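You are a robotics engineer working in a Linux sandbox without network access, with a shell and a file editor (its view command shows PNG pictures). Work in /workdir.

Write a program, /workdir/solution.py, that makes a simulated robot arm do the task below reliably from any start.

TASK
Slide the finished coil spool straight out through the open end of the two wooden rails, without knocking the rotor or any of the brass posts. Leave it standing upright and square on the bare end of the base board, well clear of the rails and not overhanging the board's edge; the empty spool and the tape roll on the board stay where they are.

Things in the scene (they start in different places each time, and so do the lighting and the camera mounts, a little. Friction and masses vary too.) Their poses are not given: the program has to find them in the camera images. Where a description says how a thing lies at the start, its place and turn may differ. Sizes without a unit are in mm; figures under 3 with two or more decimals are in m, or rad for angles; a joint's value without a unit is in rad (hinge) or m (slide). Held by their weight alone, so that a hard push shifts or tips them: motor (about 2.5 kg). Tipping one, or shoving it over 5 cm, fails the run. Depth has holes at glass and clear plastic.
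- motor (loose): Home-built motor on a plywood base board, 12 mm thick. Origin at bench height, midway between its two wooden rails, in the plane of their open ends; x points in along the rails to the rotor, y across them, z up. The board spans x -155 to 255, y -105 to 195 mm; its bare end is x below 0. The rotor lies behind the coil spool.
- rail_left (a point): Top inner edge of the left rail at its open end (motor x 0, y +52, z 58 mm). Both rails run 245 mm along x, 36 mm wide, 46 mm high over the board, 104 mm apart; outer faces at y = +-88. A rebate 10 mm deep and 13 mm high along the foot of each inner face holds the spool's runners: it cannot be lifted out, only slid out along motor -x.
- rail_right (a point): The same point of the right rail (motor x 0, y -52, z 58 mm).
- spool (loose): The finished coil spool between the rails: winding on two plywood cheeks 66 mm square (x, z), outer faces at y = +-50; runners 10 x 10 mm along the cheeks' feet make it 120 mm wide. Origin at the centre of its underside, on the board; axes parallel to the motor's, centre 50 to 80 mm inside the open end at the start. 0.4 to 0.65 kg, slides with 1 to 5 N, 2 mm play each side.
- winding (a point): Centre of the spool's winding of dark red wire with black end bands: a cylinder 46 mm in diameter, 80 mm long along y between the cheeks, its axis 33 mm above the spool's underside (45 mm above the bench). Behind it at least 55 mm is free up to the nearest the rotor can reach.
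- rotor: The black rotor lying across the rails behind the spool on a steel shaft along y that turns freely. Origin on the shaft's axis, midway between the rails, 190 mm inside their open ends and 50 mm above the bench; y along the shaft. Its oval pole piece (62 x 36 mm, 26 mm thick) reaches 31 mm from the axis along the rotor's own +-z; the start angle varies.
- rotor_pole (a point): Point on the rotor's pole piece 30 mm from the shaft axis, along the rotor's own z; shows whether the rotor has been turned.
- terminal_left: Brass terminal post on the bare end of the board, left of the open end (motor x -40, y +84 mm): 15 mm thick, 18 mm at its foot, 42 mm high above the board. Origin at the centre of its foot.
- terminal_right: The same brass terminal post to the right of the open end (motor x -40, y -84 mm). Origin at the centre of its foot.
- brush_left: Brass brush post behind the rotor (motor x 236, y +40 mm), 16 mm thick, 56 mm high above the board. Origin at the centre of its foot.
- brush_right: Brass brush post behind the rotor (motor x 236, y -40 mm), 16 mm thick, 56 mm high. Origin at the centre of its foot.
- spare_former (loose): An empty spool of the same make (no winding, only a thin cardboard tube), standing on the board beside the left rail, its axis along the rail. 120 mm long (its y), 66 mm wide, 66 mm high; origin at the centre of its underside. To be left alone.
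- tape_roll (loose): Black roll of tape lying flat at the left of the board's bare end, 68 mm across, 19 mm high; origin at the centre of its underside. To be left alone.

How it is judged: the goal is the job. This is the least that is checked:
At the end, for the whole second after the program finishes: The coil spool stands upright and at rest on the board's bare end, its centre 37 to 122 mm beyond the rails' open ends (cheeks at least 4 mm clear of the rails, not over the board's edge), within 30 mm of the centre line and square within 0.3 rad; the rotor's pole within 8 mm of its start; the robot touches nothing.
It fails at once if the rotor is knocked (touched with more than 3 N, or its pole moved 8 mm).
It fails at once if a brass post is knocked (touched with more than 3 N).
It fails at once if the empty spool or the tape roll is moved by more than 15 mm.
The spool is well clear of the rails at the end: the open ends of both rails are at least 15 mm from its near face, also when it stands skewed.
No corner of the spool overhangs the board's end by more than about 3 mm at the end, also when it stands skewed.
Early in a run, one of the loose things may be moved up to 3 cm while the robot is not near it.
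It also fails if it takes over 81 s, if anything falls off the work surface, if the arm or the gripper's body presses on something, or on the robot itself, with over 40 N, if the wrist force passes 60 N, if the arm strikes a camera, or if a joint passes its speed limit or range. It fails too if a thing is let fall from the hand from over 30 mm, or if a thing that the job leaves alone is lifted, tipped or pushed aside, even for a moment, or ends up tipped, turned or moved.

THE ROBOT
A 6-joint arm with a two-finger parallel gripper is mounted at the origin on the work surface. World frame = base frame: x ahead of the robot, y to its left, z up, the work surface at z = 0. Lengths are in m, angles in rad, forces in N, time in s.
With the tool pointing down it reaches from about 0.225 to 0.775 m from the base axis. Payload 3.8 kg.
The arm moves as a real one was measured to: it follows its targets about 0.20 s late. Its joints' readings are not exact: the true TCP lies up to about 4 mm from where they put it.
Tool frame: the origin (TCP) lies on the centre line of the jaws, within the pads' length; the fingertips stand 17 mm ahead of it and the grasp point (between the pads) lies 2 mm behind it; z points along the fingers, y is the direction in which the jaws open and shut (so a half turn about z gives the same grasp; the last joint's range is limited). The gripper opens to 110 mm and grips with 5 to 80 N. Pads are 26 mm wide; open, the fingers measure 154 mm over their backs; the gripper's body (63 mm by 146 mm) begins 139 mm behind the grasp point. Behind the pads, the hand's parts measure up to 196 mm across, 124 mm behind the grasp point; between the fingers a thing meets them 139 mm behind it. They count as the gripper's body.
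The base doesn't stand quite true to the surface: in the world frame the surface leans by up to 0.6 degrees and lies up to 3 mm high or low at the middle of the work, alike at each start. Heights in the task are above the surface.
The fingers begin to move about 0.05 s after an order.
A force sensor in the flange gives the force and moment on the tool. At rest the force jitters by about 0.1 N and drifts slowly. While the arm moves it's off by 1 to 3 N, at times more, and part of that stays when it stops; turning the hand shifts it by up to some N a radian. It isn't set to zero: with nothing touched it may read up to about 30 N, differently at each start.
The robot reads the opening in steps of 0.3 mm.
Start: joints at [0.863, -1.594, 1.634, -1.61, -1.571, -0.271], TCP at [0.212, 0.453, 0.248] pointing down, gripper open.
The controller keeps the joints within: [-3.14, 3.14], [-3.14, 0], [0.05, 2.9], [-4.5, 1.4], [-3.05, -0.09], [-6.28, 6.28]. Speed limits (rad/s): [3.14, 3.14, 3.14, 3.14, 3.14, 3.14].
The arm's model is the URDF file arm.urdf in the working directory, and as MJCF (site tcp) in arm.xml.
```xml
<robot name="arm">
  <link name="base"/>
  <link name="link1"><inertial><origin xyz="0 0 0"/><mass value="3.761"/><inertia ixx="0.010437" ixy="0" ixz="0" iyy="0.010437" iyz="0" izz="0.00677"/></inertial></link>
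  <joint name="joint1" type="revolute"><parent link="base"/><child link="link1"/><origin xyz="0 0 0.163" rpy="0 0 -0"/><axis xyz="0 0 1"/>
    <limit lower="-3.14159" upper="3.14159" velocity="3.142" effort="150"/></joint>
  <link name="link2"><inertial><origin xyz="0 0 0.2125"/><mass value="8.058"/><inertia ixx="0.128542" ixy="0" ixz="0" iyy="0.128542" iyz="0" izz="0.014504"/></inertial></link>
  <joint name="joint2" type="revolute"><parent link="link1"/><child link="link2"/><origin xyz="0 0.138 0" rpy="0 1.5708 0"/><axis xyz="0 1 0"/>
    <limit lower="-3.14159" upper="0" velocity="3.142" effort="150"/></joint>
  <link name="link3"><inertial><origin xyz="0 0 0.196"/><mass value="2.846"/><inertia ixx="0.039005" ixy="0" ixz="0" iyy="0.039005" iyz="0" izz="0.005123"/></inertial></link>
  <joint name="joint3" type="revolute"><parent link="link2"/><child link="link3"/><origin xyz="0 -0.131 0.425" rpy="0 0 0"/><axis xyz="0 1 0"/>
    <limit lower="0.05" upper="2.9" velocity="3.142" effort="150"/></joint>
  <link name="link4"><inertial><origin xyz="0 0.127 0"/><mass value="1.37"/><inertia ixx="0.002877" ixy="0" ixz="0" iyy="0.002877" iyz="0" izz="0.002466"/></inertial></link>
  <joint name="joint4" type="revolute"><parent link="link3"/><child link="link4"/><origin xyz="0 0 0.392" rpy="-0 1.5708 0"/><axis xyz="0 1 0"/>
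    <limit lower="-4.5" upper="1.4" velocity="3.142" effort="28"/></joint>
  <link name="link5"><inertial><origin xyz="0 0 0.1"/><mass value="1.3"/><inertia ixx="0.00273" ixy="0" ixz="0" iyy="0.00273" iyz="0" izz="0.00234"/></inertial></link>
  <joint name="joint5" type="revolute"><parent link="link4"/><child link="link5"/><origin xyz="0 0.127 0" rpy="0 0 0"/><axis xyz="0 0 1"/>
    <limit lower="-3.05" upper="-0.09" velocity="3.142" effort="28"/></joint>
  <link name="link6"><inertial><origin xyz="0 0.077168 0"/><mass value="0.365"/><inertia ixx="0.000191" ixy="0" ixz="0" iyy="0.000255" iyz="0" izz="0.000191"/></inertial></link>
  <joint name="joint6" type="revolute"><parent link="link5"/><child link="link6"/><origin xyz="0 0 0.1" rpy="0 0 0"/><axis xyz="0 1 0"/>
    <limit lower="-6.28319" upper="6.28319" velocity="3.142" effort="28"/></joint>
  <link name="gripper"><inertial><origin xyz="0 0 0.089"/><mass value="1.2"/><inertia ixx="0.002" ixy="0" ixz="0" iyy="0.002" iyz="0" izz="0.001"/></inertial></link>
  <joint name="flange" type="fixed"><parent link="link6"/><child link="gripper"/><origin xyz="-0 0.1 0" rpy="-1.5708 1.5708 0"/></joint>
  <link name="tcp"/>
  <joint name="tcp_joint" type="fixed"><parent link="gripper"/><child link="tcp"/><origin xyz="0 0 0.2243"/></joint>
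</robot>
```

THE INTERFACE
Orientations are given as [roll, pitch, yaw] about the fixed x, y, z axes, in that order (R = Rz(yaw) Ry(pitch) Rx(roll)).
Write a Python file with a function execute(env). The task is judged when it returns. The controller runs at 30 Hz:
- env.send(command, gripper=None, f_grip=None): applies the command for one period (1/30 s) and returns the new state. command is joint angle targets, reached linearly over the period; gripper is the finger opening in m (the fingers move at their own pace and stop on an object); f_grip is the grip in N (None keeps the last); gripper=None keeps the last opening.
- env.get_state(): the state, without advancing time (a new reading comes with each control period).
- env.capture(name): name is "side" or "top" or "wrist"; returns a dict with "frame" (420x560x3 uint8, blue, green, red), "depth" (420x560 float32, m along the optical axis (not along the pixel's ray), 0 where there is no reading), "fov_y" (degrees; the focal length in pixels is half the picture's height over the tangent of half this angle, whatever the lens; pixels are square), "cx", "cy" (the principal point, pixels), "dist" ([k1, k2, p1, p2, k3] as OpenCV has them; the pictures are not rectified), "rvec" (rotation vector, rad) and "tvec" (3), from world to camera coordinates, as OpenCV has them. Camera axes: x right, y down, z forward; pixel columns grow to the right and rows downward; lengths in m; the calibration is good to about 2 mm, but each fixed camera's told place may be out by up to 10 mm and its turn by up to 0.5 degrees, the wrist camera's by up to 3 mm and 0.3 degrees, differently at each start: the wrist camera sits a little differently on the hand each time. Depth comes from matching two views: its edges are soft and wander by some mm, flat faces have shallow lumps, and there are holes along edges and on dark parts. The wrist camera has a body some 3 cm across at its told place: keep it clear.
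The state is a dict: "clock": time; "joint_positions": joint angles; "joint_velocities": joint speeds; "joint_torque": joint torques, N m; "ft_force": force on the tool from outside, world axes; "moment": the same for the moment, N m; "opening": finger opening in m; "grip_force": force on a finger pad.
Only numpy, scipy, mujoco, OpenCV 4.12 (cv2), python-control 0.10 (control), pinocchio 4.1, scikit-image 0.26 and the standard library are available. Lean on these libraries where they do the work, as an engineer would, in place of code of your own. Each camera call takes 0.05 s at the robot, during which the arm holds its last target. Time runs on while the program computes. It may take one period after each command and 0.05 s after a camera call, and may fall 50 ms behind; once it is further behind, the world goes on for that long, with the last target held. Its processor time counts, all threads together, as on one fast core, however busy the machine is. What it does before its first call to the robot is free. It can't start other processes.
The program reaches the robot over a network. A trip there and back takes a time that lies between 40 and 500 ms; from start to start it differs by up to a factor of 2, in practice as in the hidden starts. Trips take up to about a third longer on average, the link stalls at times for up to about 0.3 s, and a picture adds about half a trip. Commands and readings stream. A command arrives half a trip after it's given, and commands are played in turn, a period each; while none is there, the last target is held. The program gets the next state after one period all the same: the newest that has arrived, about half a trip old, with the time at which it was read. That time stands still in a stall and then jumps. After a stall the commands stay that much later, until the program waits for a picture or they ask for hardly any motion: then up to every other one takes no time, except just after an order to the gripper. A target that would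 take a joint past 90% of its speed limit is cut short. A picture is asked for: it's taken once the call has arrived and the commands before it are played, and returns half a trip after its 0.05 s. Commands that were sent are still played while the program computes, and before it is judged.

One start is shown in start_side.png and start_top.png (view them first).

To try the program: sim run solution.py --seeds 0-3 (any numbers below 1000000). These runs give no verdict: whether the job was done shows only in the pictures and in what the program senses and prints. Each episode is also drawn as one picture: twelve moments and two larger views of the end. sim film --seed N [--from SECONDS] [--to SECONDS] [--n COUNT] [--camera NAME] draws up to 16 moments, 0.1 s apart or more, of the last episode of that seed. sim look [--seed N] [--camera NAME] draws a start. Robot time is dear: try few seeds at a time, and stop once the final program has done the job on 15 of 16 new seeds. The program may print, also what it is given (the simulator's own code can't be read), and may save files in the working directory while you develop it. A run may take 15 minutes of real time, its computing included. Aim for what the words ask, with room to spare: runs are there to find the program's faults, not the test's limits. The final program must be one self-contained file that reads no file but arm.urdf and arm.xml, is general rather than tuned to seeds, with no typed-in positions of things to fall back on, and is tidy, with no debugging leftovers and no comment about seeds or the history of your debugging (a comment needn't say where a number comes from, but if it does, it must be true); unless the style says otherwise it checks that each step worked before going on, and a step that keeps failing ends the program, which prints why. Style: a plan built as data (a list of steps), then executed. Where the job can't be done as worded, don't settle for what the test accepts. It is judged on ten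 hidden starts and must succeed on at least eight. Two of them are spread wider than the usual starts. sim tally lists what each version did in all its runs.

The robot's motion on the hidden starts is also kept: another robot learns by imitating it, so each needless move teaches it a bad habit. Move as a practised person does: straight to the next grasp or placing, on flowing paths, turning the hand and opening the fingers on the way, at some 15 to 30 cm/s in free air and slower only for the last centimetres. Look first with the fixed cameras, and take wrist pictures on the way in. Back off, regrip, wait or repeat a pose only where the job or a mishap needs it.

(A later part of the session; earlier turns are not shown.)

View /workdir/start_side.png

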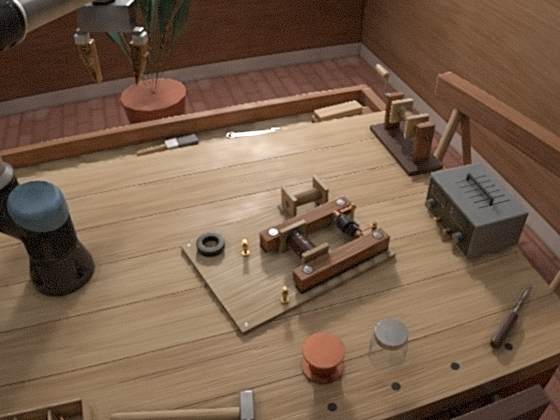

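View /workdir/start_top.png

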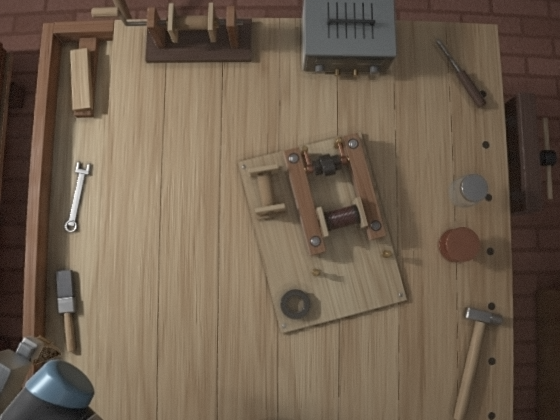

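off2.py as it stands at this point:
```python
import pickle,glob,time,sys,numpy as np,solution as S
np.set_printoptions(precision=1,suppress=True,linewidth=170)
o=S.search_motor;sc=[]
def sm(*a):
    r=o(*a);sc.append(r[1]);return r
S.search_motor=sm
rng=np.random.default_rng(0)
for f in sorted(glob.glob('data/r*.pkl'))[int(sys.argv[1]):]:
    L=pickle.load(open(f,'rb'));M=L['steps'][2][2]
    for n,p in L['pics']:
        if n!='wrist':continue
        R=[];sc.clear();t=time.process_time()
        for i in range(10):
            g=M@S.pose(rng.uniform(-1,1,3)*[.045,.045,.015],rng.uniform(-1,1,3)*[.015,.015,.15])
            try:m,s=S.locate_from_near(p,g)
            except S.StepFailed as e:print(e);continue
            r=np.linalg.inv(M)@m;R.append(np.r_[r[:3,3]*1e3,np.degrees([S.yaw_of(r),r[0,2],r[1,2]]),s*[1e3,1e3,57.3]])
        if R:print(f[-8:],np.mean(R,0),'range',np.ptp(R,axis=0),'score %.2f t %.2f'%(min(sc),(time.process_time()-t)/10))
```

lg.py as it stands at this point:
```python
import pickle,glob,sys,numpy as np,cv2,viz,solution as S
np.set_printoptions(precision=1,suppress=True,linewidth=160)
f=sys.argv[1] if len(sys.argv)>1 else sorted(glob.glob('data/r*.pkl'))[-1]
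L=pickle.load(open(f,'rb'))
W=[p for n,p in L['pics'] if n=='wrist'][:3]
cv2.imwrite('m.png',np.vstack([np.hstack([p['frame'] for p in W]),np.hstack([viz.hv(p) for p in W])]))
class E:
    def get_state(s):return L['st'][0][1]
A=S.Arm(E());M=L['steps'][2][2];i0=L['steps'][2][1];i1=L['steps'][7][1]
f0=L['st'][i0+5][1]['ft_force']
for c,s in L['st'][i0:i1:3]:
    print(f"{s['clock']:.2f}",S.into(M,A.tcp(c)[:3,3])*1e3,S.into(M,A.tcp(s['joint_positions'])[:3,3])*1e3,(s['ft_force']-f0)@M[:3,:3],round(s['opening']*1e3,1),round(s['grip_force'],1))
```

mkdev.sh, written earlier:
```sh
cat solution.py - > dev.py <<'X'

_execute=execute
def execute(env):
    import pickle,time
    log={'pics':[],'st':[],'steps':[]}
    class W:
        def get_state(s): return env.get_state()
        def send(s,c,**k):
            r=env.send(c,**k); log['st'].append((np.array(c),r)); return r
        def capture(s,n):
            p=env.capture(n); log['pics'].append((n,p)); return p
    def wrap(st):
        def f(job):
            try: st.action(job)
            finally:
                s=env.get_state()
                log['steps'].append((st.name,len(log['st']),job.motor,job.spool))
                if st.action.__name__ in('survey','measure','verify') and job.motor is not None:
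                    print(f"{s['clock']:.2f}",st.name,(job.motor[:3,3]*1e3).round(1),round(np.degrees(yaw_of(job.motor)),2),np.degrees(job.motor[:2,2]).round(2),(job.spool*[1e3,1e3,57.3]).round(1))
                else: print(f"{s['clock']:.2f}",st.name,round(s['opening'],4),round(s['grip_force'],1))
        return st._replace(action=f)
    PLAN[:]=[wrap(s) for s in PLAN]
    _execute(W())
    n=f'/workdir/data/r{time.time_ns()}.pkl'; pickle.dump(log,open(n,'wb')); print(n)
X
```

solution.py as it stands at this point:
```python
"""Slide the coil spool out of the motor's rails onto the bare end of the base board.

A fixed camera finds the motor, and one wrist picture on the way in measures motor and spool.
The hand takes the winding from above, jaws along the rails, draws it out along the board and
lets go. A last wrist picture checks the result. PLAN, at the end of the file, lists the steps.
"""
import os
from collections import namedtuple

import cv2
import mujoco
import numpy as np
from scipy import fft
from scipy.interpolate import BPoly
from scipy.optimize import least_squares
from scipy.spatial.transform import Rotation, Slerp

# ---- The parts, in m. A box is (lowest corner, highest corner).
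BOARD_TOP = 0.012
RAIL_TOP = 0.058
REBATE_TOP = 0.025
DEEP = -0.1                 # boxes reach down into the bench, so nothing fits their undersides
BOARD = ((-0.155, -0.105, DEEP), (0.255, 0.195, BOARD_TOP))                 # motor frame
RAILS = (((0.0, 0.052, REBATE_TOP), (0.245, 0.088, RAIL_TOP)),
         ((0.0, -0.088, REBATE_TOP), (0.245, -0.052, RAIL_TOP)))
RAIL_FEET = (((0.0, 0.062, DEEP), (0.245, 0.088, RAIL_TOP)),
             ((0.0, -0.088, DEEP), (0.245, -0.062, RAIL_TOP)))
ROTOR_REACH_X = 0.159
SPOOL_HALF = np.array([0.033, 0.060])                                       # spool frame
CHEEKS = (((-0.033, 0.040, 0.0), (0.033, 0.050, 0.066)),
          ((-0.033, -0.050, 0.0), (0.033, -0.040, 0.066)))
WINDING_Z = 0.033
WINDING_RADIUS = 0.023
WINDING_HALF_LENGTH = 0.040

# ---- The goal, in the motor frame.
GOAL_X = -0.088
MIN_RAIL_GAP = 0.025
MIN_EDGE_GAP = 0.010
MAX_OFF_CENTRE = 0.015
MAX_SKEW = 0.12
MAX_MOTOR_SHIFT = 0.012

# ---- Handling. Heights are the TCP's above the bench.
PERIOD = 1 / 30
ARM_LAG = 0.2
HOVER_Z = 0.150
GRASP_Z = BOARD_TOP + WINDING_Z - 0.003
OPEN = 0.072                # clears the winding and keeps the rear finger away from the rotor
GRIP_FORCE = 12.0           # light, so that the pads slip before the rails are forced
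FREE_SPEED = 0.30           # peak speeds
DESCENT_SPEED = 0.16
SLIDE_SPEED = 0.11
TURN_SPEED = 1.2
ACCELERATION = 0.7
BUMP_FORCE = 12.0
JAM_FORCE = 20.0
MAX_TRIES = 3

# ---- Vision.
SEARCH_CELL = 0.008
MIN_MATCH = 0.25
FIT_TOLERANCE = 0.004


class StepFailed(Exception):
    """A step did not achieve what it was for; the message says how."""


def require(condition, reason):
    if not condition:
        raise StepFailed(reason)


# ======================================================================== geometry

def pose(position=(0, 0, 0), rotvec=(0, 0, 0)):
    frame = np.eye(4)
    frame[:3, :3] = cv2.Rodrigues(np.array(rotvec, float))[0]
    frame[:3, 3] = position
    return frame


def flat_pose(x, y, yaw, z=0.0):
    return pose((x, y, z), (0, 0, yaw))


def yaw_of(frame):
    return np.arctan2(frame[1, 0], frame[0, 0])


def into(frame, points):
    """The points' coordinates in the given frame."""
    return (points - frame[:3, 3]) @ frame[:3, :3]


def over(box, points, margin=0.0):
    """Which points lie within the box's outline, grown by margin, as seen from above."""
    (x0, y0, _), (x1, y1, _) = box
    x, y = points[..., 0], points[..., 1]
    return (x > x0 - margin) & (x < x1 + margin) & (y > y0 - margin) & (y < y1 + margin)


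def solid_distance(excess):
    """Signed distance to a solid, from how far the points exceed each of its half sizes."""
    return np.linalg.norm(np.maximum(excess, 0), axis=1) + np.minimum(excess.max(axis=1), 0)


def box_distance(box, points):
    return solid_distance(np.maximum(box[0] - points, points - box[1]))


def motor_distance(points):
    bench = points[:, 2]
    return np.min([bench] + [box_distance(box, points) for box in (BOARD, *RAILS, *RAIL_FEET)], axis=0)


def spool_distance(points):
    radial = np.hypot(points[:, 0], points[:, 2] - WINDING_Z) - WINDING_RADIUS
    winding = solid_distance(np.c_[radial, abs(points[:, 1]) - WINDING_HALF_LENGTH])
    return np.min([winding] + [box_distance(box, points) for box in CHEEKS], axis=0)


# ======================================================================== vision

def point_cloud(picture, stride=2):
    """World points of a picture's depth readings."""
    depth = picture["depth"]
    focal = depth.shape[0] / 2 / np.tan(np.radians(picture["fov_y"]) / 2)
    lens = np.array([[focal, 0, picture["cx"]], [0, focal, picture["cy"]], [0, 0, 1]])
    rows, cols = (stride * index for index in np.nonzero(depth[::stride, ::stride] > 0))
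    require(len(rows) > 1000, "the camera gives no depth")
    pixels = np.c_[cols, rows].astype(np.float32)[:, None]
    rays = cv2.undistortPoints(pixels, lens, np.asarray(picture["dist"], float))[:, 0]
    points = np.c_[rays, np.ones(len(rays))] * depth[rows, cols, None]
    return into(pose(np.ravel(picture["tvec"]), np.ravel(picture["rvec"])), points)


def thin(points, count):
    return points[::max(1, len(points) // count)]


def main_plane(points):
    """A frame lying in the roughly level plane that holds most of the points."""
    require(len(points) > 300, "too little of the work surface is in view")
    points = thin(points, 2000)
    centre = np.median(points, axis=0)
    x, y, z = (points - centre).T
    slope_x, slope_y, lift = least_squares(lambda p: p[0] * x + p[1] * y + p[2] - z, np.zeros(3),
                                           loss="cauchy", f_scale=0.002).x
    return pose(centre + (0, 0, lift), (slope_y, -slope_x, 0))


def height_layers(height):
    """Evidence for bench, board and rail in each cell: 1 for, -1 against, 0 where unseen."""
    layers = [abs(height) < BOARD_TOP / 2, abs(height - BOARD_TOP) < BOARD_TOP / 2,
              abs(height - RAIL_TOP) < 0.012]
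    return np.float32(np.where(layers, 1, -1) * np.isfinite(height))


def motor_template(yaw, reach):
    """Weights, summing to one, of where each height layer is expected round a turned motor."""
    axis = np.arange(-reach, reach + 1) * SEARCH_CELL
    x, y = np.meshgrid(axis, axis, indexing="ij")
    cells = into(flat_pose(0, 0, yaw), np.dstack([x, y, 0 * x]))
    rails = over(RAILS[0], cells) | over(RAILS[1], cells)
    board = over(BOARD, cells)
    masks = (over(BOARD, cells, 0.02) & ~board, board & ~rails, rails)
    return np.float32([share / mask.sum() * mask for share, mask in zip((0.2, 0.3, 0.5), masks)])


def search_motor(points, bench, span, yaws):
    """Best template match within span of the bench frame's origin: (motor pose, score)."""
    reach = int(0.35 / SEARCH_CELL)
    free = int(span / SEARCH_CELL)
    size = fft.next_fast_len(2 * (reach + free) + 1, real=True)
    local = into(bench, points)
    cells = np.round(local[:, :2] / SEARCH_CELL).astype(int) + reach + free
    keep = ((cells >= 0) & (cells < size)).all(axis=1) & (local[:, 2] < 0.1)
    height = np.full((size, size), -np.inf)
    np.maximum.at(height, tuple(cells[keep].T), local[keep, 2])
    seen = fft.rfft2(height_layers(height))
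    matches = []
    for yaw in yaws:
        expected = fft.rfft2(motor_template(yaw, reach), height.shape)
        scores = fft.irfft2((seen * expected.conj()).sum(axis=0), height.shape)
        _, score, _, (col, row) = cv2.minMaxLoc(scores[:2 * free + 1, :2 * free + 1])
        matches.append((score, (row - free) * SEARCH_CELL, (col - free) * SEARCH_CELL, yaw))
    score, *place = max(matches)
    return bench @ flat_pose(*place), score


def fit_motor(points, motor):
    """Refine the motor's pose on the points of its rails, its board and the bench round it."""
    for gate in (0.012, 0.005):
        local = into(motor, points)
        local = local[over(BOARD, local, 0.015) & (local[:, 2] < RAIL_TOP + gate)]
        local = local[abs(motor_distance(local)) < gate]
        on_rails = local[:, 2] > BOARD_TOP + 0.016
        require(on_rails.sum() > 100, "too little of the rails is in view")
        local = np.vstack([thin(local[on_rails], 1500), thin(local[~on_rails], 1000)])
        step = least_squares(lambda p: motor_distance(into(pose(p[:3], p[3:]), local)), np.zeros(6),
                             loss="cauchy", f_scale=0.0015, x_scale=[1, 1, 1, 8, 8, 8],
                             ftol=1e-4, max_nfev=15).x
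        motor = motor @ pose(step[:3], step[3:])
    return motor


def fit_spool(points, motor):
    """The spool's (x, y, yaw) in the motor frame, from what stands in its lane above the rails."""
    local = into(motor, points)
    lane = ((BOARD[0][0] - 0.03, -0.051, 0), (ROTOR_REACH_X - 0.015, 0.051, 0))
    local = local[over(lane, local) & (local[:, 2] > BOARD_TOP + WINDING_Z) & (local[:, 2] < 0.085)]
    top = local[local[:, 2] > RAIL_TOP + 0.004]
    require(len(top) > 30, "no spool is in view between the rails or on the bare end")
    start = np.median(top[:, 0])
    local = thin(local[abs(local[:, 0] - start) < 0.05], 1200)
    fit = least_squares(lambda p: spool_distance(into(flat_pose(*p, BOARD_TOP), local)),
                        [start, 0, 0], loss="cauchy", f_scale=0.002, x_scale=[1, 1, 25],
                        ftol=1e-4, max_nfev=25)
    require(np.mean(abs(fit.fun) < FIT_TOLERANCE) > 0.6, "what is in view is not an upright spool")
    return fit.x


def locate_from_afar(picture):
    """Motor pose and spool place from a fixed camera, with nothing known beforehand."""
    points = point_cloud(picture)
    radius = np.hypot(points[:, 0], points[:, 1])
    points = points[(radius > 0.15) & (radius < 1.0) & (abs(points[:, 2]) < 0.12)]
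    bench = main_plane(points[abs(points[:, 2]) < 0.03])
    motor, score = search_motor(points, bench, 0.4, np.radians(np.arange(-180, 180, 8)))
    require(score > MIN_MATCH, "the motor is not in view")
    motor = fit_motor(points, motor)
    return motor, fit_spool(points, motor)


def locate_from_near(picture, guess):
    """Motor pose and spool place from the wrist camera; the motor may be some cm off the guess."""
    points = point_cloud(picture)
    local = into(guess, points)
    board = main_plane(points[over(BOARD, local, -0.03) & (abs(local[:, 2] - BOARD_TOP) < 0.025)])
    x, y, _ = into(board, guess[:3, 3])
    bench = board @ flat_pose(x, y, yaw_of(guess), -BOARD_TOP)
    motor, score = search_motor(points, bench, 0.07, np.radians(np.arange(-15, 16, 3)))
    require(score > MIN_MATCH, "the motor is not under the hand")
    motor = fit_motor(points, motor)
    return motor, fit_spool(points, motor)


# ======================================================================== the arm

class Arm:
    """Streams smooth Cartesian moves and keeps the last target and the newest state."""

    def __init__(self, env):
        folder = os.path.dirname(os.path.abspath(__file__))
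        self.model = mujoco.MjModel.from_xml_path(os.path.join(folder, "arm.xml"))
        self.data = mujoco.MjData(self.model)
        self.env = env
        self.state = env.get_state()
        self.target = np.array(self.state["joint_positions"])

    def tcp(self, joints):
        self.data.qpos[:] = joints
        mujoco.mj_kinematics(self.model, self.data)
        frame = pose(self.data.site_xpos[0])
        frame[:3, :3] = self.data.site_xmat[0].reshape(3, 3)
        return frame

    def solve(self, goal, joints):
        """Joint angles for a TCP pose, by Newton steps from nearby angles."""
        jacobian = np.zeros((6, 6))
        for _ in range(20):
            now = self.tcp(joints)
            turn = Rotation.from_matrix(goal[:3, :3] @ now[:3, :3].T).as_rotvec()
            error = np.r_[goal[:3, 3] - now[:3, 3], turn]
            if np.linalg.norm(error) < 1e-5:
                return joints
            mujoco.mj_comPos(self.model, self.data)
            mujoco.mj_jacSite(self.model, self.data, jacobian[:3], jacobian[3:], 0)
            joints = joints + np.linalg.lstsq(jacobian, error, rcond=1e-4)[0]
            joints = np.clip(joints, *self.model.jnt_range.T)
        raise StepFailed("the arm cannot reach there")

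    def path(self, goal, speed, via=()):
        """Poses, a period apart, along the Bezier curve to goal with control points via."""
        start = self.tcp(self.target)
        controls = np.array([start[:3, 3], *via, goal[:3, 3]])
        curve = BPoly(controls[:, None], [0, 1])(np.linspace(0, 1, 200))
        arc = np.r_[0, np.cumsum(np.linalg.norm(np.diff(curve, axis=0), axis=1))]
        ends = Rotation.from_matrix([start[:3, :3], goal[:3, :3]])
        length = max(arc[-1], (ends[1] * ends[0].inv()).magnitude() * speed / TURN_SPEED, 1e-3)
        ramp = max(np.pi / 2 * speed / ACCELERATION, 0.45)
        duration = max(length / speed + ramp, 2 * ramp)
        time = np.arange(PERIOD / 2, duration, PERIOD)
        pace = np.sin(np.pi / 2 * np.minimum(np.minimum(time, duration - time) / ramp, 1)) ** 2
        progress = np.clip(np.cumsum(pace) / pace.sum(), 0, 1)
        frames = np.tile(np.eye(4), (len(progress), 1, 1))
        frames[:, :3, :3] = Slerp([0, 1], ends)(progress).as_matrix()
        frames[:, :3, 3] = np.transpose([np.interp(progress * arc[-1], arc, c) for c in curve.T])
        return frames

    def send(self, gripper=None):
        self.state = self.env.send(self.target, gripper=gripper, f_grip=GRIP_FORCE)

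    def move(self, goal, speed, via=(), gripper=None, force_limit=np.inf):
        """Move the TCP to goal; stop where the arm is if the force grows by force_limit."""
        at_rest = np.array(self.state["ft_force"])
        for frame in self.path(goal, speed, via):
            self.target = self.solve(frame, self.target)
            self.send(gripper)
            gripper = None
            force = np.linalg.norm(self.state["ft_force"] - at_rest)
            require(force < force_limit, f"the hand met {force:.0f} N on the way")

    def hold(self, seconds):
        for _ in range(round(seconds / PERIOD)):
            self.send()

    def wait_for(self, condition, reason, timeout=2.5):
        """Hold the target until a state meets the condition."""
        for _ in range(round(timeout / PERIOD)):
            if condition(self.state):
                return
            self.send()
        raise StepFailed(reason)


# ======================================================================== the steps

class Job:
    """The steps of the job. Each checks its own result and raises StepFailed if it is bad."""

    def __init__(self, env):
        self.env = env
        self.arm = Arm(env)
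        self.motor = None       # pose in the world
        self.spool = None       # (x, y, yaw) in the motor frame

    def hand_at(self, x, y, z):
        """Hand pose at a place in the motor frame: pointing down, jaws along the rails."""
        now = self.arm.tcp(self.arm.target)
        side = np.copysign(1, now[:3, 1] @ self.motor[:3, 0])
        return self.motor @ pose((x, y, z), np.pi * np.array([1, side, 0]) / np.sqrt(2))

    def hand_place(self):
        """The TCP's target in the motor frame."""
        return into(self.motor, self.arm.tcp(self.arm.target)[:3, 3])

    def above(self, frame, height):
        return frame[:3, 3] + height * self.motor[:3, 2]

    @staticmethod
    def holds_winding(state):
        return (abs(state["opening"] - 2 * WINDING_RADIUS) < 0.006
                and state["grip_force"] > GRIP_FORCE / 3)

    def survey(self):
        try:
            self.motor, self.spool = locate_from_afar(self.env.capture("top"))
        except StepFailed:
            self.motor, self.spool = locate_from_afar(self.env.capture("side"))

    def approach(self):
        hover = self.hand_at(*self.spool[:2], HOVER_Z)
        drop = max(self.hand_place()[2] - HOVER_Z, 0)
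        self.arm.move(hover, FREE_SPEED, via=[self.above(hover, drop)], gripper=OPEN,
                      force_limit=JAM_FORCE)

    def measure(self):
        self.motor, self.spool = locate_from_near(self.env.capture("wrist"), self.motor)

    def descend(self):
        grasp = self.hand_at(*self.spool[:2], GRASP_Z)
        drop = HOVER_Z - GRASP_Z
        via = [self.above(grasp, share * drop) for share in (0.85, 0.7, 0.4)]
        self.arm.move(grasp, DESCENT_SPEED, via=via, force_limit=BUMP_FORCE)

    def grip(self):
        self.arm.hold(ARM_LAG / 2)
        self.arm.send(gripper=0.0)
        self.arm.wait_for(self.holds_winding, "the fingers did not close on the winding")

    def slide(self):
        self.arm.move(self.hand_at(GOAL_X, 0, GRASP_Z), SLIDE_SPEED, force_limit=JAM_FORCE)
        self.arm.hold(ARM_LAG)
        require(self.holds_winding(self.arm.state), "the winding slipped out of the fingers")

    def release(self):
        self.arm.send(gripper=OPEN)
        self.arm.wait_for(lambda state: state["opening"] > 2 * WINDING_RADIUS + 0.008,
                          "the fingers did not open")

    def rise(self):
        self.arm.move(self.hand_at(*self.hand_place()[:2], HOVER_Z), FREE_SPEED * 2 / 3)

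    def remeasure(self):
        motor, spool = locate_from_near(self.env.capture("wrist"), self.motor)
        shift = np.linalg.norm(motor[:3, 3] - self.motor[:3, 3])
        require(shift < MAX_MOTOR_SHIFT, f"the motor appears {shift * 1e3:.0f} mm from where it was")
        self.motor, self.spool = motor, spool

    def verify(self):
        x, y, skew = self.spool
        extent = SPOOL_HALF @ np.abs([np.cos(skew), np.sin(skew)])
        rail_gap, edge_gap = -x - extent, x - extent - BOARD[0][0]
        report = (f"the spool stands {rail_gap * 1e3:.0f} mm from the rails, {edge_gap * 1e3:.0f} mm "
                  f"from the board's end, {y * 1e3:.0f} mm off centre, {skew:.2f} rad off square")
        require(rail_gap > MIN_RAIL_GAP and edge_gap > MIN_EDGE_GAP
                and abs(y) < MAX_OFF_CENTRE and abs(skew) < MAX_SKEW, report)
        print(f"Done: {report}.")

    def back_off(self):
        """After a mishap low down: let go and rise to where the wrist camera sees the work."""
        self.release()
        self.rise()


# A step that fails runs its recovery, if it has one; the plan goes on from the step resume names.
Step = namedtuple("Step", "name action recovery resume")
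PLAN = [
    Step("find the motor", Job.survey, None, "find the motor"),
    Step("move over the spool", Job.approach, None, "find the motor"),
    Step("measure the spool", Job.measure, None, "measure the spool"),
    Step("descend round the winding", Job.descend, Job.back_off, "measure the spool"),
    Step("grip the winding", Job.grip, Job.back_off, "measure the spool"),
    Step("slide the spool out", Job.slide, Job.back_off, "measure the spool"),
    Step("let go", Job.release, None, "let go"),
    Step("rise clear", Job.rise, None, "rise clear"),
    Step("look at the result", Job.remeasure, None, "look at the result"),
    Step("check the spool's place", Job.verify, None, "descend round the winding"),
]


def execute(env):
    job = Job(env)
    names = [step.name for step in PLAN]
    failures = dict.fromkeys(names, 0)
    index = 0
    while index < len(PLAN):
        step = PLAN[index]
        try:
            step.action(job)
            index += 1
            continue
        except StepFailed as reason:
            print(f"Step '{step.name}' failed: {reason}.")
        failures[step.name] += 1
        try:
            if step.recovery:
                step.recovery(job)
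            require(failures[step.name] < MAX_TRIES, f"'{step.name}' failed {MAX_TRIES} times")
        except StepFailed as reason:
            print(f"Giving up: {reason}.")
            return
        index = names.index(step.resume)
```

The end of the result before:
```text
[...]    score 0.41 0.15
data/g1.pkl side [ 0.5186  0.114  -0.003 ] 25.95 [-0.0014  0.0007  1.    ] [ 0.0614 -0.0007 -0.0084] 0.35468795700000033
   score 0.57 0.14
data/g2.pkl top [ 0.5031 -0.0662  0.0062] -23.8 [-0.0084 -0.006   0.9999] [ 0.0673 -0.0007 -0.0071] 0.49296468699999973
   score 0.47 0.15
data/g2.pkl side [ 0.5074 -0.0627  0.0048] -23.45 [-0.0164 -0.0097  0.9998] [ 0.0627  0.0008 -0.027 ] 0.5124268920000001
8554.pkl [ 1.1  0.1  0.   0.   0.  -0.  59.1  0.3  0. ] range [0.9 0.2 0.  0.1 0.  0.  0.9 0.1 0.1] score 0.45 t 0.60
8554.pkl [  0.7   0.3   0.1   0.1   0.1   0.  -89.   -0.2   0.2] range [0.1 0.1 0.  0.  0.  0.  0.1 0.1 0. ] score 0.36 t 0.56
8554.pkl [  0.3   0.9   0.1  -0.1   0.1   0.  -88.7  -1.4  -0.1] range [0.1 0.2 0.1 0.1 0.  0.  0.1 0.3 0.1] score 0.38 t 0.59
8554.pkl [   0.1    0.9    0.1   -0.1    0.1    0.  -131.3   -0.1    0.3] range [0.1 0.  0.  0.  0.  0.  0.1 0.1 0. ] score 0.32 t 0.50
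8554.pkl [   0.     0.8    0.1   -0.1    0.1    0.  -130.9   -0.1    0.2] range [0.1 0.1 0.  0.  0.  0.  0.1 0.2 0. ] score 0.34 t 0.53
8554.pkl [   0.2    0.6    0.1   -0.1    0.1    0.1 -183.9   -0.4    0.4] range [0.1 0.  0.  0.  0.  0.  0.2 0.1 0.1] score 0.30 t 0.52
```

```bash
cd /workdir; python - <<'E'
s=open('solution.py').read()
def rep(a,b):
    global s
    assert s.count(a)==1,a
    s=s.replace(a,b)
a=s.index("def solid_distance");b=s.index("# ======================================================================== vision")
s=s[:a]+'''def solid_distance(excess):
    """Signed distance to a solid, from how far the points stick out along each axis (the rows)."""
    return np.sqrt((np.maximum(excess, 0) ** 2).sum(axis=0)) + np.minimum(excess.max(axis=0), 0)


def boxes_distance(boxes, points):
    low, high = np.transpose(boxes, (1, 2, 0))[..., None]
    points = np.ascontiguousarray(points.T)[:, None]
    return solid_distance(np.maximum(low - points, points - high)).min(axis=0)


def motor_distance(points):
    """Signed distance to the motor's board and rails and the bench under them."""
    return np.minimum(boxes_distance((BOARD, *RAILS, *RAIL_FEET), points), points[:, 2])


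def spool_distance(points):
    x, y, z = points.T
    winding = np.array([np.hypot(x, z - WINDING_Z) - WINDING_RADIUS, abs(y) - WINDING_HALF_LENGTH])
    return np.minimum(boxes_distance(CHEEKS, points), solid_distance(winding))


'''+s[b:]
rep("MIN_MATCH = 0.25","MIN_MATCH = 0.15")
rep("for gate in (0.012, 0.005):","for gate, count in ((0.012, 400), (0.005, 1000)):")
rep("thin(local[on_rails], 1500), thin(local[~on_rails], 1000)","thin(local[on_rails], count), thin(local[~on_rails], count)")
rep("points[::max(1, len(points) // count)]","points[::len(points) // count + 1]")
open('solution.py','w').write(s)
E
OMP_NUM_THREADS=1 python off2.py 0; sh mkdev.sh; sim run dev.py --seeds 1-4
```

```text
8554.pkl [ 1.1  0.2  0.  -0.   0.  -0.  59.   0.3  0.1] range [2.2 0.3 0.1 0.1 0.  0.  2.3 0.2 0.1] score 0.45 t 0.11
8554.pkl [  0.7   0.4   0.    0.1   0.1   0.  -89.   -0.2   0.1] range [0.2 0.2 0.1 0.1 0.  0.  0.2 0.4 0.2] score 0.36 t 0.11
8554.pkl [  0.5   0.8   0.1  -0.1   0.1   0.  -88.9  -1.1  -0.2] range [0.5 0.4 0.1 0.2 0.  0.  0.5 0.6 0.2] score 0.38 t 0.09
8554.pkl [   0.1    0.9    0.    -0.1    0.1    0.  -131.3   -0.1    0.3] range [0.2 0.2 0.1 0.1 0.1 0.  0.2 0.4 0.2] score 0.32 t 0.13
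8554.pkl [  -0.1    0.8    0.1   -0.2    0.1    0.  -130.8   -0.3    0.2] range [0.3 0.3 0.1 0.2 0.  0.  0.3 0.8 0.3] score 0.35 t 0.13
8554.pkl [   0.3    0.4    0.1    0.     0.1    0.1 -184.    -0.     0.4] range [0.1 0.1 0.  0.1 0.  0.  0.1 0.2 0.1] score 0.30 t 0.10
seed 1: ran (10.8 s, 0.08 s of it while the program computed)
  peaks (forces smoothed over 0.04 s; joint_speed as a share of its limit): {'wrist_N': 4.28, 'joint_speed': 0.36}
  printed:
    0.47 find the motor [512.9 131.8  -2.6] 25.52 [-0.45 -0.57] [59.1 -0.2  0.7]
    2.76 move over the spool 0.072 0.0
    3.43 measure the spool [517.8 115.4   5.8] 25.72 [-0.88 -0.08] [60.4  0.2  0.3]
    4.53 descend round the winding 0.072 0.0
    5.19 grip the winding 0.046 5.8
    7.18 slide the spool out 0.044 12.0
    7.66 let go 0.058 0.0
    8.65 rise clear 0.072 0.0
    9.34 look at the result [518.3 115.8   5.8] 25.9 [-0.85 -0.02] [-88.9  -0.2   0.2]
    Done: the spool stands 56 mm from the rails, 33 mm from the board's end, -0 mm off centre, 0.00 rad off square.
    9.34 check the spool's place 0.072 0.0
    /workdir/data/r1799216752431546429.pkl
seed 2: ran (11.89 s, 0.07 s of it while the program computed)
  peaks (forces smoothed over 0.04 s; joint_speed as a share of its limit): {'wrist_N': 16.16, 'joint_speed': 0.22}
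  printed:
    0.51 find the motor [502.9 -64.7   6. ] -24.24 [-0.5  -0.33] [68.1 -1.1  0. ]
    3.42 move over the spool 0.072 0.0
    4.12 measure the spool [498.1 -73.3   2.4] -23.32 [-1.01  0.11] [67.7  0.3 -0.6]
    5.23 descend round the winding 0.072 0.0
    6.00 grip the winding 0.044 11.9
    8.06 slide the spool out 0.044 12.0
    8.62 let go 0.0583 0.0
    9.62 rise clear 0.072 0.0
    10.38 look at the result [498.1 -72.8   3.2] -23.58 [-0.97  0.06] [-83.8  -0.7   0. ]
    Done: the spool stands 51 mm from the rails, 38 mm from the board's end, -1 mm off centre, 0.00 rad off square.
    10.38 check the spool's place 0.072 0.0
    /workdir/data/r1799216753644022988.pkl
seed 3: ran (10.97 s, 0.06 s of it while the program computed)
  peaks (forces smoothed over 0.04 s; joint_speed as a share of its limit): {'wrist_N': 11.9, 'joint_speed': 0.31}
  printed:
    0.43 find the motor [483.  -66.9   6.8] 4.74 [-0.29 -0.1 ] [50.4 -1.2  2. ]
    3.18 move over the spool 0.072 0.0
    3.79 measure the spool [483.  -63.6   3.9] 4.84 [-0.79  0.11] [54.1  0.1 -0. ]
    4.92 descend round the winding 0.072 0.0
    5.53 grip the winding 0.044 12.0
    7.46 slide the spool out 0.044 12.0
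    7.90 let go 0.0624 0.0
    8.90 rise clear 0.072 0.0
    9.48 look at the result [484.4 -63.5   3.9] 4.82 [-0.74  0.1 ] [-87.2  -0.3  -0. ]
    Done: the spool stands 54 mm from the rails, 35 mm from the board's end, -0 mm off centre, -0.00 rad off square.
    9.48 check the spool's place 0.072 0.0
    /workdir/data/r1799216750605006807.pkl
seed 4: ran (11.69 s, 0.14 s of it while the program computed)
  peaks (forces smoothed over 0.04 s; joint_speed as a share of its limit): {'wrist_N': 11.18, 'joint_speed': 0.21}
  printed:
    0.57 find the motor [560.4  28.5  -8.1] -24.22 [-0.37 -0.37] [70.1  1.  -0. ]
    3.41 move over the spool 0.072 0.0
    3.97 measure the spool [566.2  24.1   3.8] -23.93 [-0.83  0.01] [68.4  0.6  0.1]
    5.18 descend round the winding 0.072 0.0
    5.88 grip the winding 0.044 12.0
    7.90 slide the spool out 0.044 12.0
    8.53 let go 0.0624 0.0
    9.53 rise clear 0.072 0.0
    10.21 look at the result [566.3  24.6   3.9] -23.59 [-0.77 -0.03] [-85.   -0.   -0.4]
    Done: the spool stands 52 mm from the rails, 37 mm from the board's end, -0 mm off centre, -0.01 rad off square.
    10.21 check the spool's place 0.072 0.0
    /workdir/data/r1799216751972919632.pkl
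seed 1 drawn, picture: /workdir/pics/film_8_1.png
seed 2 drawn, picture: /workdir/pics/film_8_2.png
seed 3 drawn, picture: /workdir/pics/film_8_3.png
seed 4 drawn, picture: /workdir/pics/film_8_4.png
4 run
```

```bash
cd /workdir; python lg.py data/r1799216753644022988.pkl | sed -n 12,48p; echo;  python lg.py data/r1799216750605006807.pkl | sed -n 12,45p; echo;  python lg.py data/r1799216751972919632.pkl | sed -n 12,48p
```

View /workdir/pics/film_8_2.png

```text
5.23 [67.7  0.3 42. ] [ 68.4   1.3 119.8] [-0.1  0.1  0. ] 72.0 0.0
5.35 [67.7  0.3 42. ] [ 68.3   0.8 106.2] [-0.5  0.1 -0.4] 72.0 0.0
5.45 [67.7  0.3 42. ] [68.2  0.5 91.7] [-0.1 -0.8 -0.5] 72.0 0.0
5.56 [67.7  0.3 42. ] [68.1  0.4 75.3] [-1.8  0.2  0. ] 72.0 0.0
5.66 [67.7  0.3 42. ] [67.9  0.3 61.7] [-0.4 -0.4 -1.6] 72.0 0.0
5.76 [67.7  0.3 42. ] [67.8  0.3 51.8] [ 0.5 -0.4 -0.6] 72.0 0.0
5.85 [67.7  0.3 42. ] [67.7  0.3 46.3] [-0.2 -1.  -0.8] 72.0 0.0
5.95 [67.7  0.3 42. ] [67.7  0.3 43.6] [-0.7 -0.2 -0.8] 54.9 0.0
6.07 [67.6  0.3 42. ] [67.7  0.3 42.8] [-5.8 -0.4 10.7] 44.0 12.0
6.12 [65.8  0.3 42. ] [67.7  0.3 42.8] [-6.4 -0.4 12.1] 44.0 12.0
6.22 [60.6  0.3 42. ] [67.7  0.3 42.7] [-7.3 -0.4 13.6] 44.0 12.0
6.26 [51.9  0.3 42. ] [67.7  0.3 42.7] [-6.9 -0.6 13.7] 44.0 12.0
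6.36 [41.2  0.3 42. ] [67.7  0.3 42.7] [-7.5 -0.8 13.5] 44.0 12.0
6.54 [30.2  0.2 42. ] [67.7  0.3 42.7] [-7.1 -0.5 13.9] 44.0 12.0
6.64 [19.2  0.2 42. ] [67.6  0.3 42.7] [-3.2 -0.3 10.9] 44.0 12.0
6.74 [ 8.2  0.2 42. ] [66.4  0.3 42.8] [5.2 0.2 4.9] 44.0 12.0
6.86 [-2.8  0.2 42. ] [61.   0.2 42.8] [5.5 0.2 5.7] 44.0 12.0
6.96 [-13.8   0.1  42. ] [53.2  0.2 42.8] [5.2 0.3 5.6] 44.0 12.0
7.07 [-24.8   0.1  42. ] [42.7  0.2 42.9] [ 4.7 -0.1  5.5] 44.0 12.0
7.15 [-35.8   0.1  42. ] [34.   0.2 42.9] [5.7 0.4 6.6] 44.0 12.0
7.23 [-46.8   0.1  42. ] [25.   0.2 43. ] [ 4.9 -0.5  6.6] 44.0 12.0
7.33 [-57.8   0.1  42. ] [14.2  0.1 43. ] [4.5 0.1 5.8] 44.0 12.0
7.41 [-68.8   0.   42. ] [ 6.   0.1 43. ] [ 5.1 -0.8  6.8] 44.0 12.0
7.51 [-78.4   0.   42. ] [-4.9  0.1 43.1] [6.3 0.  6.6] 44.0 12.0
7.66 [-84.8   0.   42. ] [-21.3   0.1  43.2] [6.8 0.1 8.4] 44.0 12.0
7.76 [-87.6   0.   42. ] [-32.3   0.   43.2] [ 4.8 -0.7  8.1] 44.0 12.0
7.86 [-88.   0.  42.] [-43.1   0.   43.3] [ 5.  -1.2  9.7] 44.0 12.0
7.97 [-88.   0.  42.] [-54.5  -0.   43.3] [ 6.6 -0.7 10.3] 44.0 12.0
8.06 [-88.   0.  42.] [-64.   -0.   43.3] [ 6.  -0.2 11.6] 44.0 12.0
8.15 [-88.   0.  42.] [-72.4  -0.   43.4] [ 7.1 -0.6 11.7] 44.0 12.0
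8.24 [-88.   0.  42.] [-78.8  -0.   43.4] [ 6.1  0.1 11.7] 44.0 12.0
8.35 [-88.   0.  42.] [-83.2  -0.   43.4] [ 6.9  0.1 12.6] 44.0 12.0
8.45 [-88.   0.  42.] [-84.8  -0.1  43.4] [ 8.1 -0.2 12.8] 44.0 12.0
8.55 [-88.   0.  42.] [-85.5  -0.1  43.4] [ 7.8 -0.  12.9] 44.0 12.0
8.59 [-88.   0.  42.] [-86.2  -0.1  43.1] [ 0.7 -0.4 -2. ] 48.8 0.0
8.69 [-88.    0.   42.2] [-87.9  -0.   42.1] [ 0.1 -0.7 -0.8] 68.5 0.0
8.80 [-88.    0.   45.5] [-88.  -0.  42.] [ 0.2 -0.4 -0.8] 71.6 0.0

4.92 [54.1  0.1 42. ] [54.3 -0.3 94.3] [-0.  -0.2 -0.8] 72.0 0.0
5.02 [54.1  0.1 42. ] [54.4 -0.1 78.7] [ 0.9 -0.7 -0.6] 72.0 0.0
5.12 [54.1  0.1 42. ] [54.3 -0.  63.4] [ 0.9 -1.1 -0.6] 72.0 0.0
5.22 [54.1  0.1 42. ] [54.1  0.1 52.9] [-0.1 -2.1 -0.4] 72.0 0.0
5.33 [54.1  0.1 42. ] [54.   0.1 46.7] [ 0.6 -1.1 -0.3] 72.0 0.0
5.41 [54.1  0.1 42. ] [54.   0.1 44.1] [ 0.3 -0.8 -0.3] 71.3 0.0
5.53 [54.1  0.1 42. ] [54.   0.1 42.6] [-1.4 -0.3  5.5] 44.0 12.0
5.60 [53.7  0.1 42. ] [54.   0.1 42.5] [-4.1  0.3  8.4] 44.0 12.0
5.70 [50.9  0.1 42. ] [54.   0.1 42.5] [-4.8  0.9  9.6] 44.0 12.0
5.81 [44.4  0.1 42. ] [54.   0.1 42.4] [-5.   0.8 10.4] 44.0 12.0
5.91 [34.8  0.1 42. ] [54.   0.1 42.4] [-4.9  1.  10.5] 44.0 12.0
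5.99 [23.8  0.1 42. ] [54.   0.1 42.4] [-5.   1.2 10.4] 44.0 12.0
6.12 [12.8  0.1 42. ] [53.7  0.  42.5] [ 4.1 -0.2  4.2] 44.0 12.0
6.18 [ 1.8  0.1 42. ] [52.5  0.  42.5] [ 4.8 -0.9  3.8] 44.0 12.0
6.25 [-9.2  0.1 42. ] [49.9 -0.  42.5] [ 3.9 -0.5  3.7] 44.0 12.0
6.39 [-20.2   0.1  42. ] [39.9 -0.1 42.5] [ 4.5 -0.2  2.4] 44.0 12.0
6.49 [-31.2   0.   42. ] [30.3 -0.1 42.5] [ 3.9 -0.9  2.7] 44.0 12.0
6.62 [-42.2   0.   42. ] [16.2 -0.2 42.6] [4.  0.3 2.9] 44.0 12.0
6.72 [-53.2   0.   42. ] [ 6.3 -0.2 42.6] [ 3.6 -0.2  2.2] 44.0 12.0
6.81 [-64.2   0.   42. ] [-3.8 -0.2 42.6] [ 4.1 -0.4  2.6] 44.0 12.0
6.86 [-74.6   0.   42. ] [-9.2 -0.2 42.6] [3.1 0.1 2.1] 44.0 12.0
7.01 [-82.5   0.   42. ] [-23.4  -0.2  42.6] [ 4.9 -1.   2.4] 44.0 12.0
7.10 [-86.8   0.   42. ] [-32.7  -0.3  42.6] [ 4.7 -0.3  2.7] 44.0 12.0
7.21 [-88.   0.  42.] [-44.3  -0.3  42.6] [ 4.2 -0.2  2.7] 44.0 12.0
7.31 [-88.   0.  42.] [-55.2  -0.3  42.6] [ 3.4 -1.4  2.2] 44.0 12.0
7.41 [-88.   0.  42.] [-65.7  -0.3  42.6] [ 3.8 -0.5  2.2] 44.0 12.0
7.53 [-88.   0.  42.] [-76.1  -0.3  42.6] [ 4.3 -1.   2.9] 44.0 12.0
7.62 [-88.   0.  42.] [-82.   -0.3  42.6] [ 4.  -0.6  3.5] 44.0 12.0
7.72 [-88.   0.  42.] [-85.1  -0.3  42.6] [ 4.  -1.2  4.6] 44.0 12.0
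7.80 [-88.   0.  42.] [-86.2  -0.3  42.6] [ 4.3 -1.5  4.8] 44.0 12.0
7.90 [-88.   0.  42.] [-87.5  -0.1  42.1] [-0.1 -0.7 -0. ] 62.4 0.0
8.02 [-88.    0.   42.8] [-87.9  -0.   42. ] [ 0.5 -0.8 -0.1] 71.3 0.0
8.07 [-88.    0.   47.9] [-87.9  -0.   42. ] [ 0.7 -0.9 -0.2] 71.6 0.0
8.18 [-88.    0.   59.6] [-88.  -0.  42.] [ 0.7 -0.8 -0.5] 72.0 0.0

5.25 [68.4  0.6 42. ] [68.5  0.8 97. ] [ 1.3  0.7 -0.8] 72.0 0.0
5.35 [68.4  0.6 42. ] [68.7  0.7 82. ] [-0.4 -0.5 -0.8] 72.0 0.0
5.47 [68.4  0.6 42. ] [68.6  0.6 65.3] [-0.1 -0.3 -1.3] 72.0 0.0
5.56 [68.4  0.6 42. ] [68.5  0.6 54.9] [ 0.4  1.  -1.3] 72.0 0.0
5.62 [68.4  0.6 42. ] [68.4  0.6 50.1] [ 0.4  0.8 -0.8] 72.0 0.0
5.77 [68.4  0.6 42. ] [68.4  0.6 44. ] [ 0.4  0.3 -0.3] 68.9 0.0
5.81 [68.4  0.6 42. ] [68.4  0.6 43.3] [ 0.6  0.5 -0.3] 57.6 0.0
5.91 [68.4  0.6 42. ] [68.3  0.6 42.6] [-3.7 -0.7  6.6] 44.0 12.0
6.06 [67.4  0.6 42. ] [68.3  0.6 42.6] [-4.6 -0.8  8.6] 44.0 12.0
6.15 [63.5  0.6 42. ] [68.4  0.6 42.5] [-4.9 -0.7  9. ] 44.0 12.0
6.26 [55.8  0.5 42. ] [68.4  0.6 42.5] [-4.9 -1.   9.1] 44.0 12.0
6.37 [45.5  0.5 42. ] [68.4  0.6 42.5] [-5.5 -1.1  9.6] 44.0 12.0
6.46 [34.5  0.5 42. ] [68.4  0.6 42.5] [-5.3 -1.3  9.4] 44.0 12.0
6.56 [23.5  0.4 42. ] [68.3  0.6 42.5] [-3.2 -0.7  8.4] 44.0 12.0
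6.66 [12.5  0.4 42. ] [67.7  0.6 42.7] [4.5 0.  2.9] 44.0 12.0
6.77 [ 1.5  0.3 42. ] [63.9  0.5 42.6] [4.9 0.5 2.3] 44.0 12.0
6.87 [-9.5  0.3 42. ] [57.2  0.5 42.6] [4.9 0.3 2.3] 44.0 12.0
6.95 [-20.5   0.3  42. ] [50.3  0.5 42.6] [4.9 1.3 3.5] 44.0 12.0
7.04 [-31.5   0.2  42. ] [42.2  0.5 42.6] [4.8 0.4 2.8] 44.0 12.0
7.17 [-42.5   0.2  42. ] [28.7  0.5 42.6] [4.4 0.2 2.9] 44.0 12.0
7.25 [-53.5   0.1  42. ] [20.7  0.5 42.7] [4.4 0.3 2.5] 44.0 12.0
7.36 [-64.5   0.1  42. ] [ 9.   0.4 42.7] [5.  0.3 3. ] 44.0 12.0
7.46 [-74.9   0.   42. ] [-2.   0.4 42.7] [4.4 0.9 3.7] 44.0 12.0
7.56 [-82.7   0.   42. ] [-12.9   0.4  42.7] [4.8 0.7 3.9] 44.0 12.0
7.63 [-86.9   0.   42. ] [-21.2   0.4  42.7] [4.1 0.8 3.5] 44.0 12.0
7.76 [-88.   0.  42.] [-34.9   0.3  42.7] [6.  0.1 3.7] 44.0 12.0
7.83 [-88.  -0.  42.] [-43.1   0.3  42.8] [5.5 0.6 3.4] 44.0 12.0
7.87 [-88.  -0.  42.] [-46.8   0.3  42.8] [6.1 1.1 4.7] 44.0 12.0
8.04 [-88.  -0.  42.] [-65.6   0.2  42.8] [4.9 0.4 4.4] 44.0 12.0
8.16 [-88.  -0.  42.] [-75.9   0.2  42.8] [ 5.7 -0.3  4.9] 44.0 12.0
8.22 [-88.  -0.  42.] [-79.7   0.2  42.8] [4.5 0.5 5.1] 44.0 12.0
8.32 [-88.  -0.  42.] [-83.9   0.2  42.8] [4.9 1.3 4.8] 44.0 12.0
8.46 [-88.  -0.  42.] [-86.1   0.1  42.9] [4.  0.3 5.7] 44.7 6.0
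8.57 [-88.  -0.  42.] [-87.7   0.   42.1] [ 0.5  0.3 -1. ] 67.2 0.0
8.62 [-88.   -0.   43.8] [-87.8   0.   42. ] [ 1.2  0.4 -0.5] 70.2 0.0
8.73 [-88.  -0.  51.] [-87.9   0.   42. ] [ 1.   0.2 -0.8] 72.0 0.0
8.83 [-88.   -0.   64.9] [-88.   0.  42.] [ 0.7  0.3 -0.5] 72.0 0.0
```

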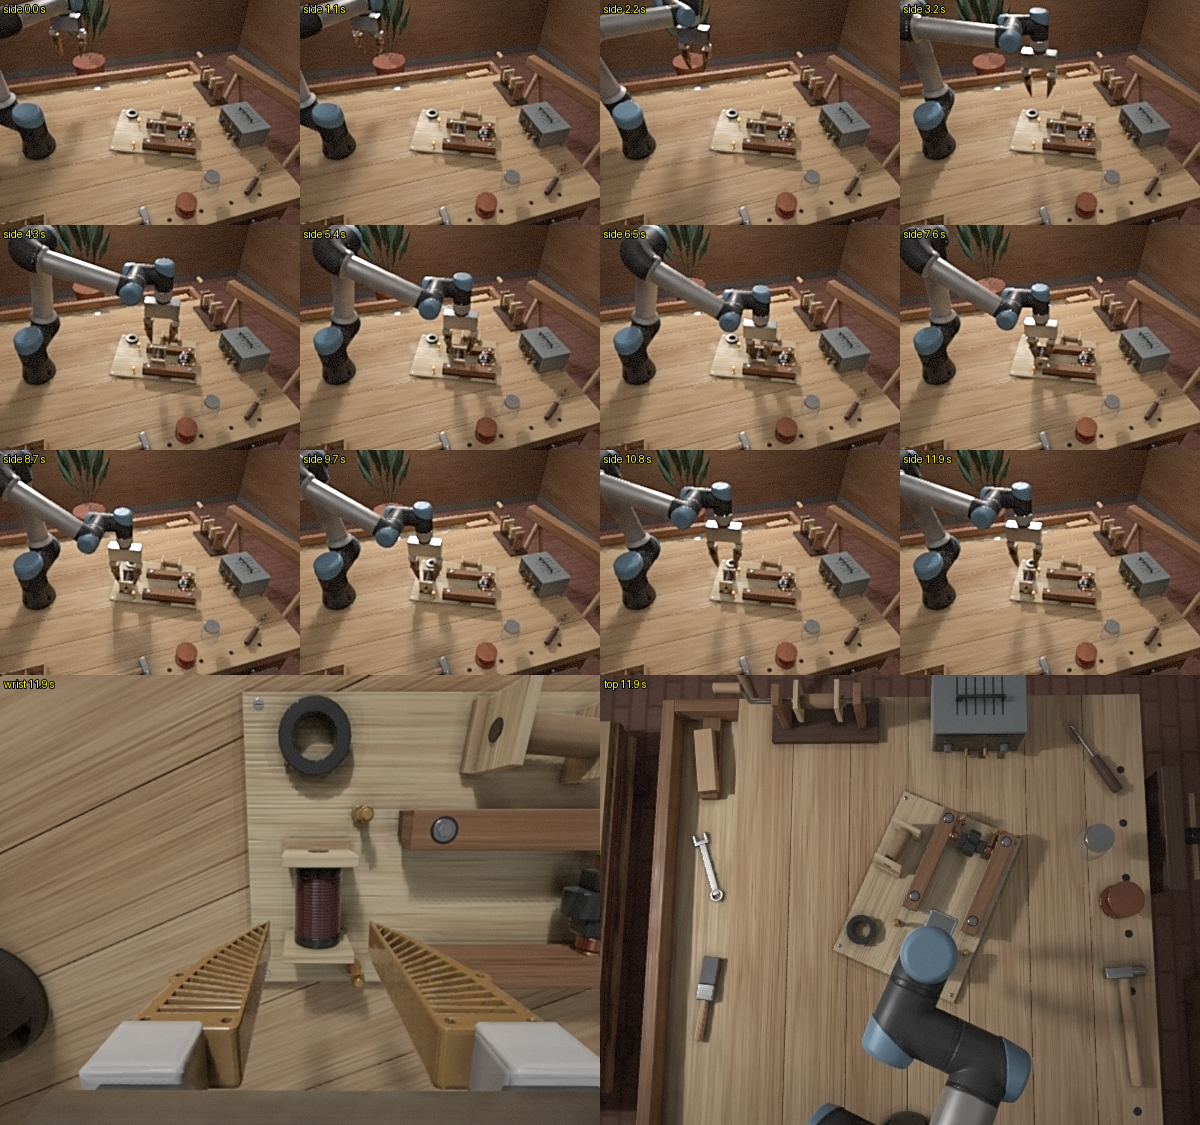

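```bash
cd /workdir; python - <<'E'
s=open('solution.py').read()
def rep(a,b):
    global s
    assert s.count(a)==1,a
    s=s.replace(a,b)
rep("self.arm.hold(ARM_LAG / 2)","self.arm.hold(SETTLE_TIME)")
rep("ARM_LAG = 0.2\n","ARM_LAG = 0.2\nSETTLE_TIME = 0.27          # jaws shut on a sinking arm would press the spool onto the board\n")
rep("OPEN = 0.072  ","SLIDE_RISE = 0.0008         # eases the spool's load, well within the rebate's headroom\nOPEN = 0.072  ")
rep("self.arm.move(self.hand_at(GOAL_X, 0, GRASP_Z), SLIDE_SPEED, force_limit=JAM_FORCE)",
    "goal = self.hand_at(GOAL_X, 0, GRASP_Z + SLIDE_RISE)\n        self.arm.move(goal, SLIDE_SPEED, force_limit=JAM_FORCE)")
rep('''        """Move the TCP to goal; stop where the arm is if the force grows by force_limit."""
        at_rest = np.array(self.state["ft_force"])
''','''        """Move the TCP to goal; break off if the force on the hand passes force_limit."""
''')
rep('self.state["ft_force"] - at_rest','self.state["ft_force"] - self.free_force')
rep('''        self.target = np.array(self.state["joint_positions"])
''','''        self.target = np.array(self.state["joint_positions"])
        self.free_force = np.array(self.state["ft_force"])

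    def tare(self):
        """Take the present force reading as that of a hand that touches nothing."""
        self.state = self.env.get_state()
        self.free_force = np.array(self.state["ft_force"])
''')
rep('''        grasp = self.hand_at(*self.spool[:2], GRASP_Z)
''','''        x, y, _ = self.spool
        crowding = x + OPEN / 2 + FINGER_THICKNESS + ROTOR_GAP - ROTOR_REACH_X
        grasp = self.hand_at(x - np.clip(crowding, 0, MAX_GRASP_OFFSET), y, GRASP_Z)
''')
rep("        self.arm.move(grasp, DESCENT","        self.arm.tare()\n        self.arm.move(grasp, DESCENT")
rep("GRIP_FORCE = 12.0  ","FINGER_THICKNESS = 0.022\nROTOR_GAP = 0.010\nMAX_GRASP_OFFSET = 0.006    # how far the hand may stand off the winding's centre to keep that gap\nGRIP_FORCE = 12.0  ")
rep('''{y * 1e3:.0f} mm off centre, {skew:.2f} rad off square")''','''{abs(y) * 1e3:.0f} mm off centre, "
                  f"{abs(skew):.2f} rad off square")''')
open('solution.py','w').write(s)
E
sh mkdev.sh; sim run dev.py --seeds 2,10,11,12 | grep -v -e 'move over' -e 'let go' -e 'rise clear' -e 'check the' -e descend
```

```text
seed 2: ran (11.97 s, 0.05 s of it while the program computed)
  peaks (forces smoothed over 0.04 s; joint_speed as a share of its limit): {'wrist_N': 6.04, 'joint_speed': 0.23}
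  printed:
    0.43 find the motor [502.9 -64.7   6. ] -24.24 [-0.5  -0.33] [68.1 -1.1  0. ]
    4.05 measure the spool [498.  -73.3   2.4] -23.37 [-1.01  0.08] [67.8  0.3 -0.5]
    6.04 grip the winding 0.046 6.0
    8.09 slide the spool out 0.044 12.0
    10.40 look at the result [498.1 -73.    3.2] -23.45 [-0.98  0.08] [-85.4  -0.1   0.3]
    Done: the spool stands 52 mm from the rails, 36 mm from the board's end, 0 mm off centre, 0.01 rad off square.
    /workdir/data/r1799216830990154940.pkl
seed 10: ran (11.54 s, 0.08 s of it while the program computed)
  peaks (forces smoothed over 0.04 s; joint_speed as a share of its limit): {'wrist_N': 7.22, 'joint_speed': 0.25}
  printed:
    0.44 find the motor [ 505.3 -177.1    1. ] -20.33 [-0.21 -0.64] [69.3  1.  -1.4]
    4.23 measure the spool [ 508.5 -183.1    3.1] -19.91 [-0.7   0.03] [65.8  0.3  0. ]
    6.08 grip the winding 0.046 5.5
    8.12 slide the spool out 0.044 12.0
    10.11 look at the result [ 508.7 -182.9    2.9] -19.8 [-0.66  0.03] [-89.4   0.2   0.1]
    Done: the spool stands 56 mm from the rails, 32 mm from the board's end, 0 mm off centre, 0.00 rad off square.
    /workdir/data/r1799216830764494050.pkl
seed 11: ran (13.14 s, 0.07 s of it while the program computed)
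  peaks (forces smoothed over 0.04 s; joint_speed as a share of its limit): {'wrist_N': 4.35, 'joint_speed': 0.25}
  printed:
    0.72 find the motor [ 444.4 -119.3   -5.9] -27.29 [-0.32 -0.38] [55.9  0.2  1.1]
    4.78 measure the spool [ 457.2 -125.7    1.6] -26.85 [-1.04  0.27] [55.1  0.2 -0.1]
    6.91 grip the winding 0.044 11.9
    8.89 slide the spool out 0.044 12.0
    11.58 look at the result [ 457.7 -125.7    2.4] -26.76 [-1.02  0.21] [-85.    0.1   0. ]
    Done: the spool stands 52 mm from the rails, 37 mm from the board's end, 0 mm off centre, 0.00 rad off square.
    /workdir/data/r1799216833102959098.pkl
seed 12: ran (10.97 s, 0.07 s of it while the program computed)
  peaks (forces smoothed over 0.04 s; joint_speed as a share of its limit): {'wrist_N': 5.55, 'joint_speed': 0.23}
  printed:
    0.34 find the motor [500.1  62.5  -2.5] -18.3 [-0.72 -0.37] [59.4  0.5  0.2]
    3.64 measure the spool [500.2  53.6   6.8] -18.45 [-0.73 -0.07] [60.4  0.3 -0.2]
    5.47 grip the winding 0.044 12.0
    7.49 slide the spool out 0.044 12.0
    9.52 look at the result [499.7  53.8   6.8] -18.35 [-0.69 -0.09] [-87.1  -0.2  -0.5]
    Done: the spool stands 54 mm from the rails, 34 mm from the board's end, 0 mm off centre, 0.01 rad off square.
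    /workdir/data/r1799216830259193283.pkl
seed 2 drawn, picture: /workdir/pics/film_12_2.png
seed 10 drawn, picture: /workdir/pics/film_12_10.png
seed 11 drawn, picture: /workdir/pics/film_12_11.png
seed 12 drawn, picture: /workdir/pics/film_12_12.png
4 run
```

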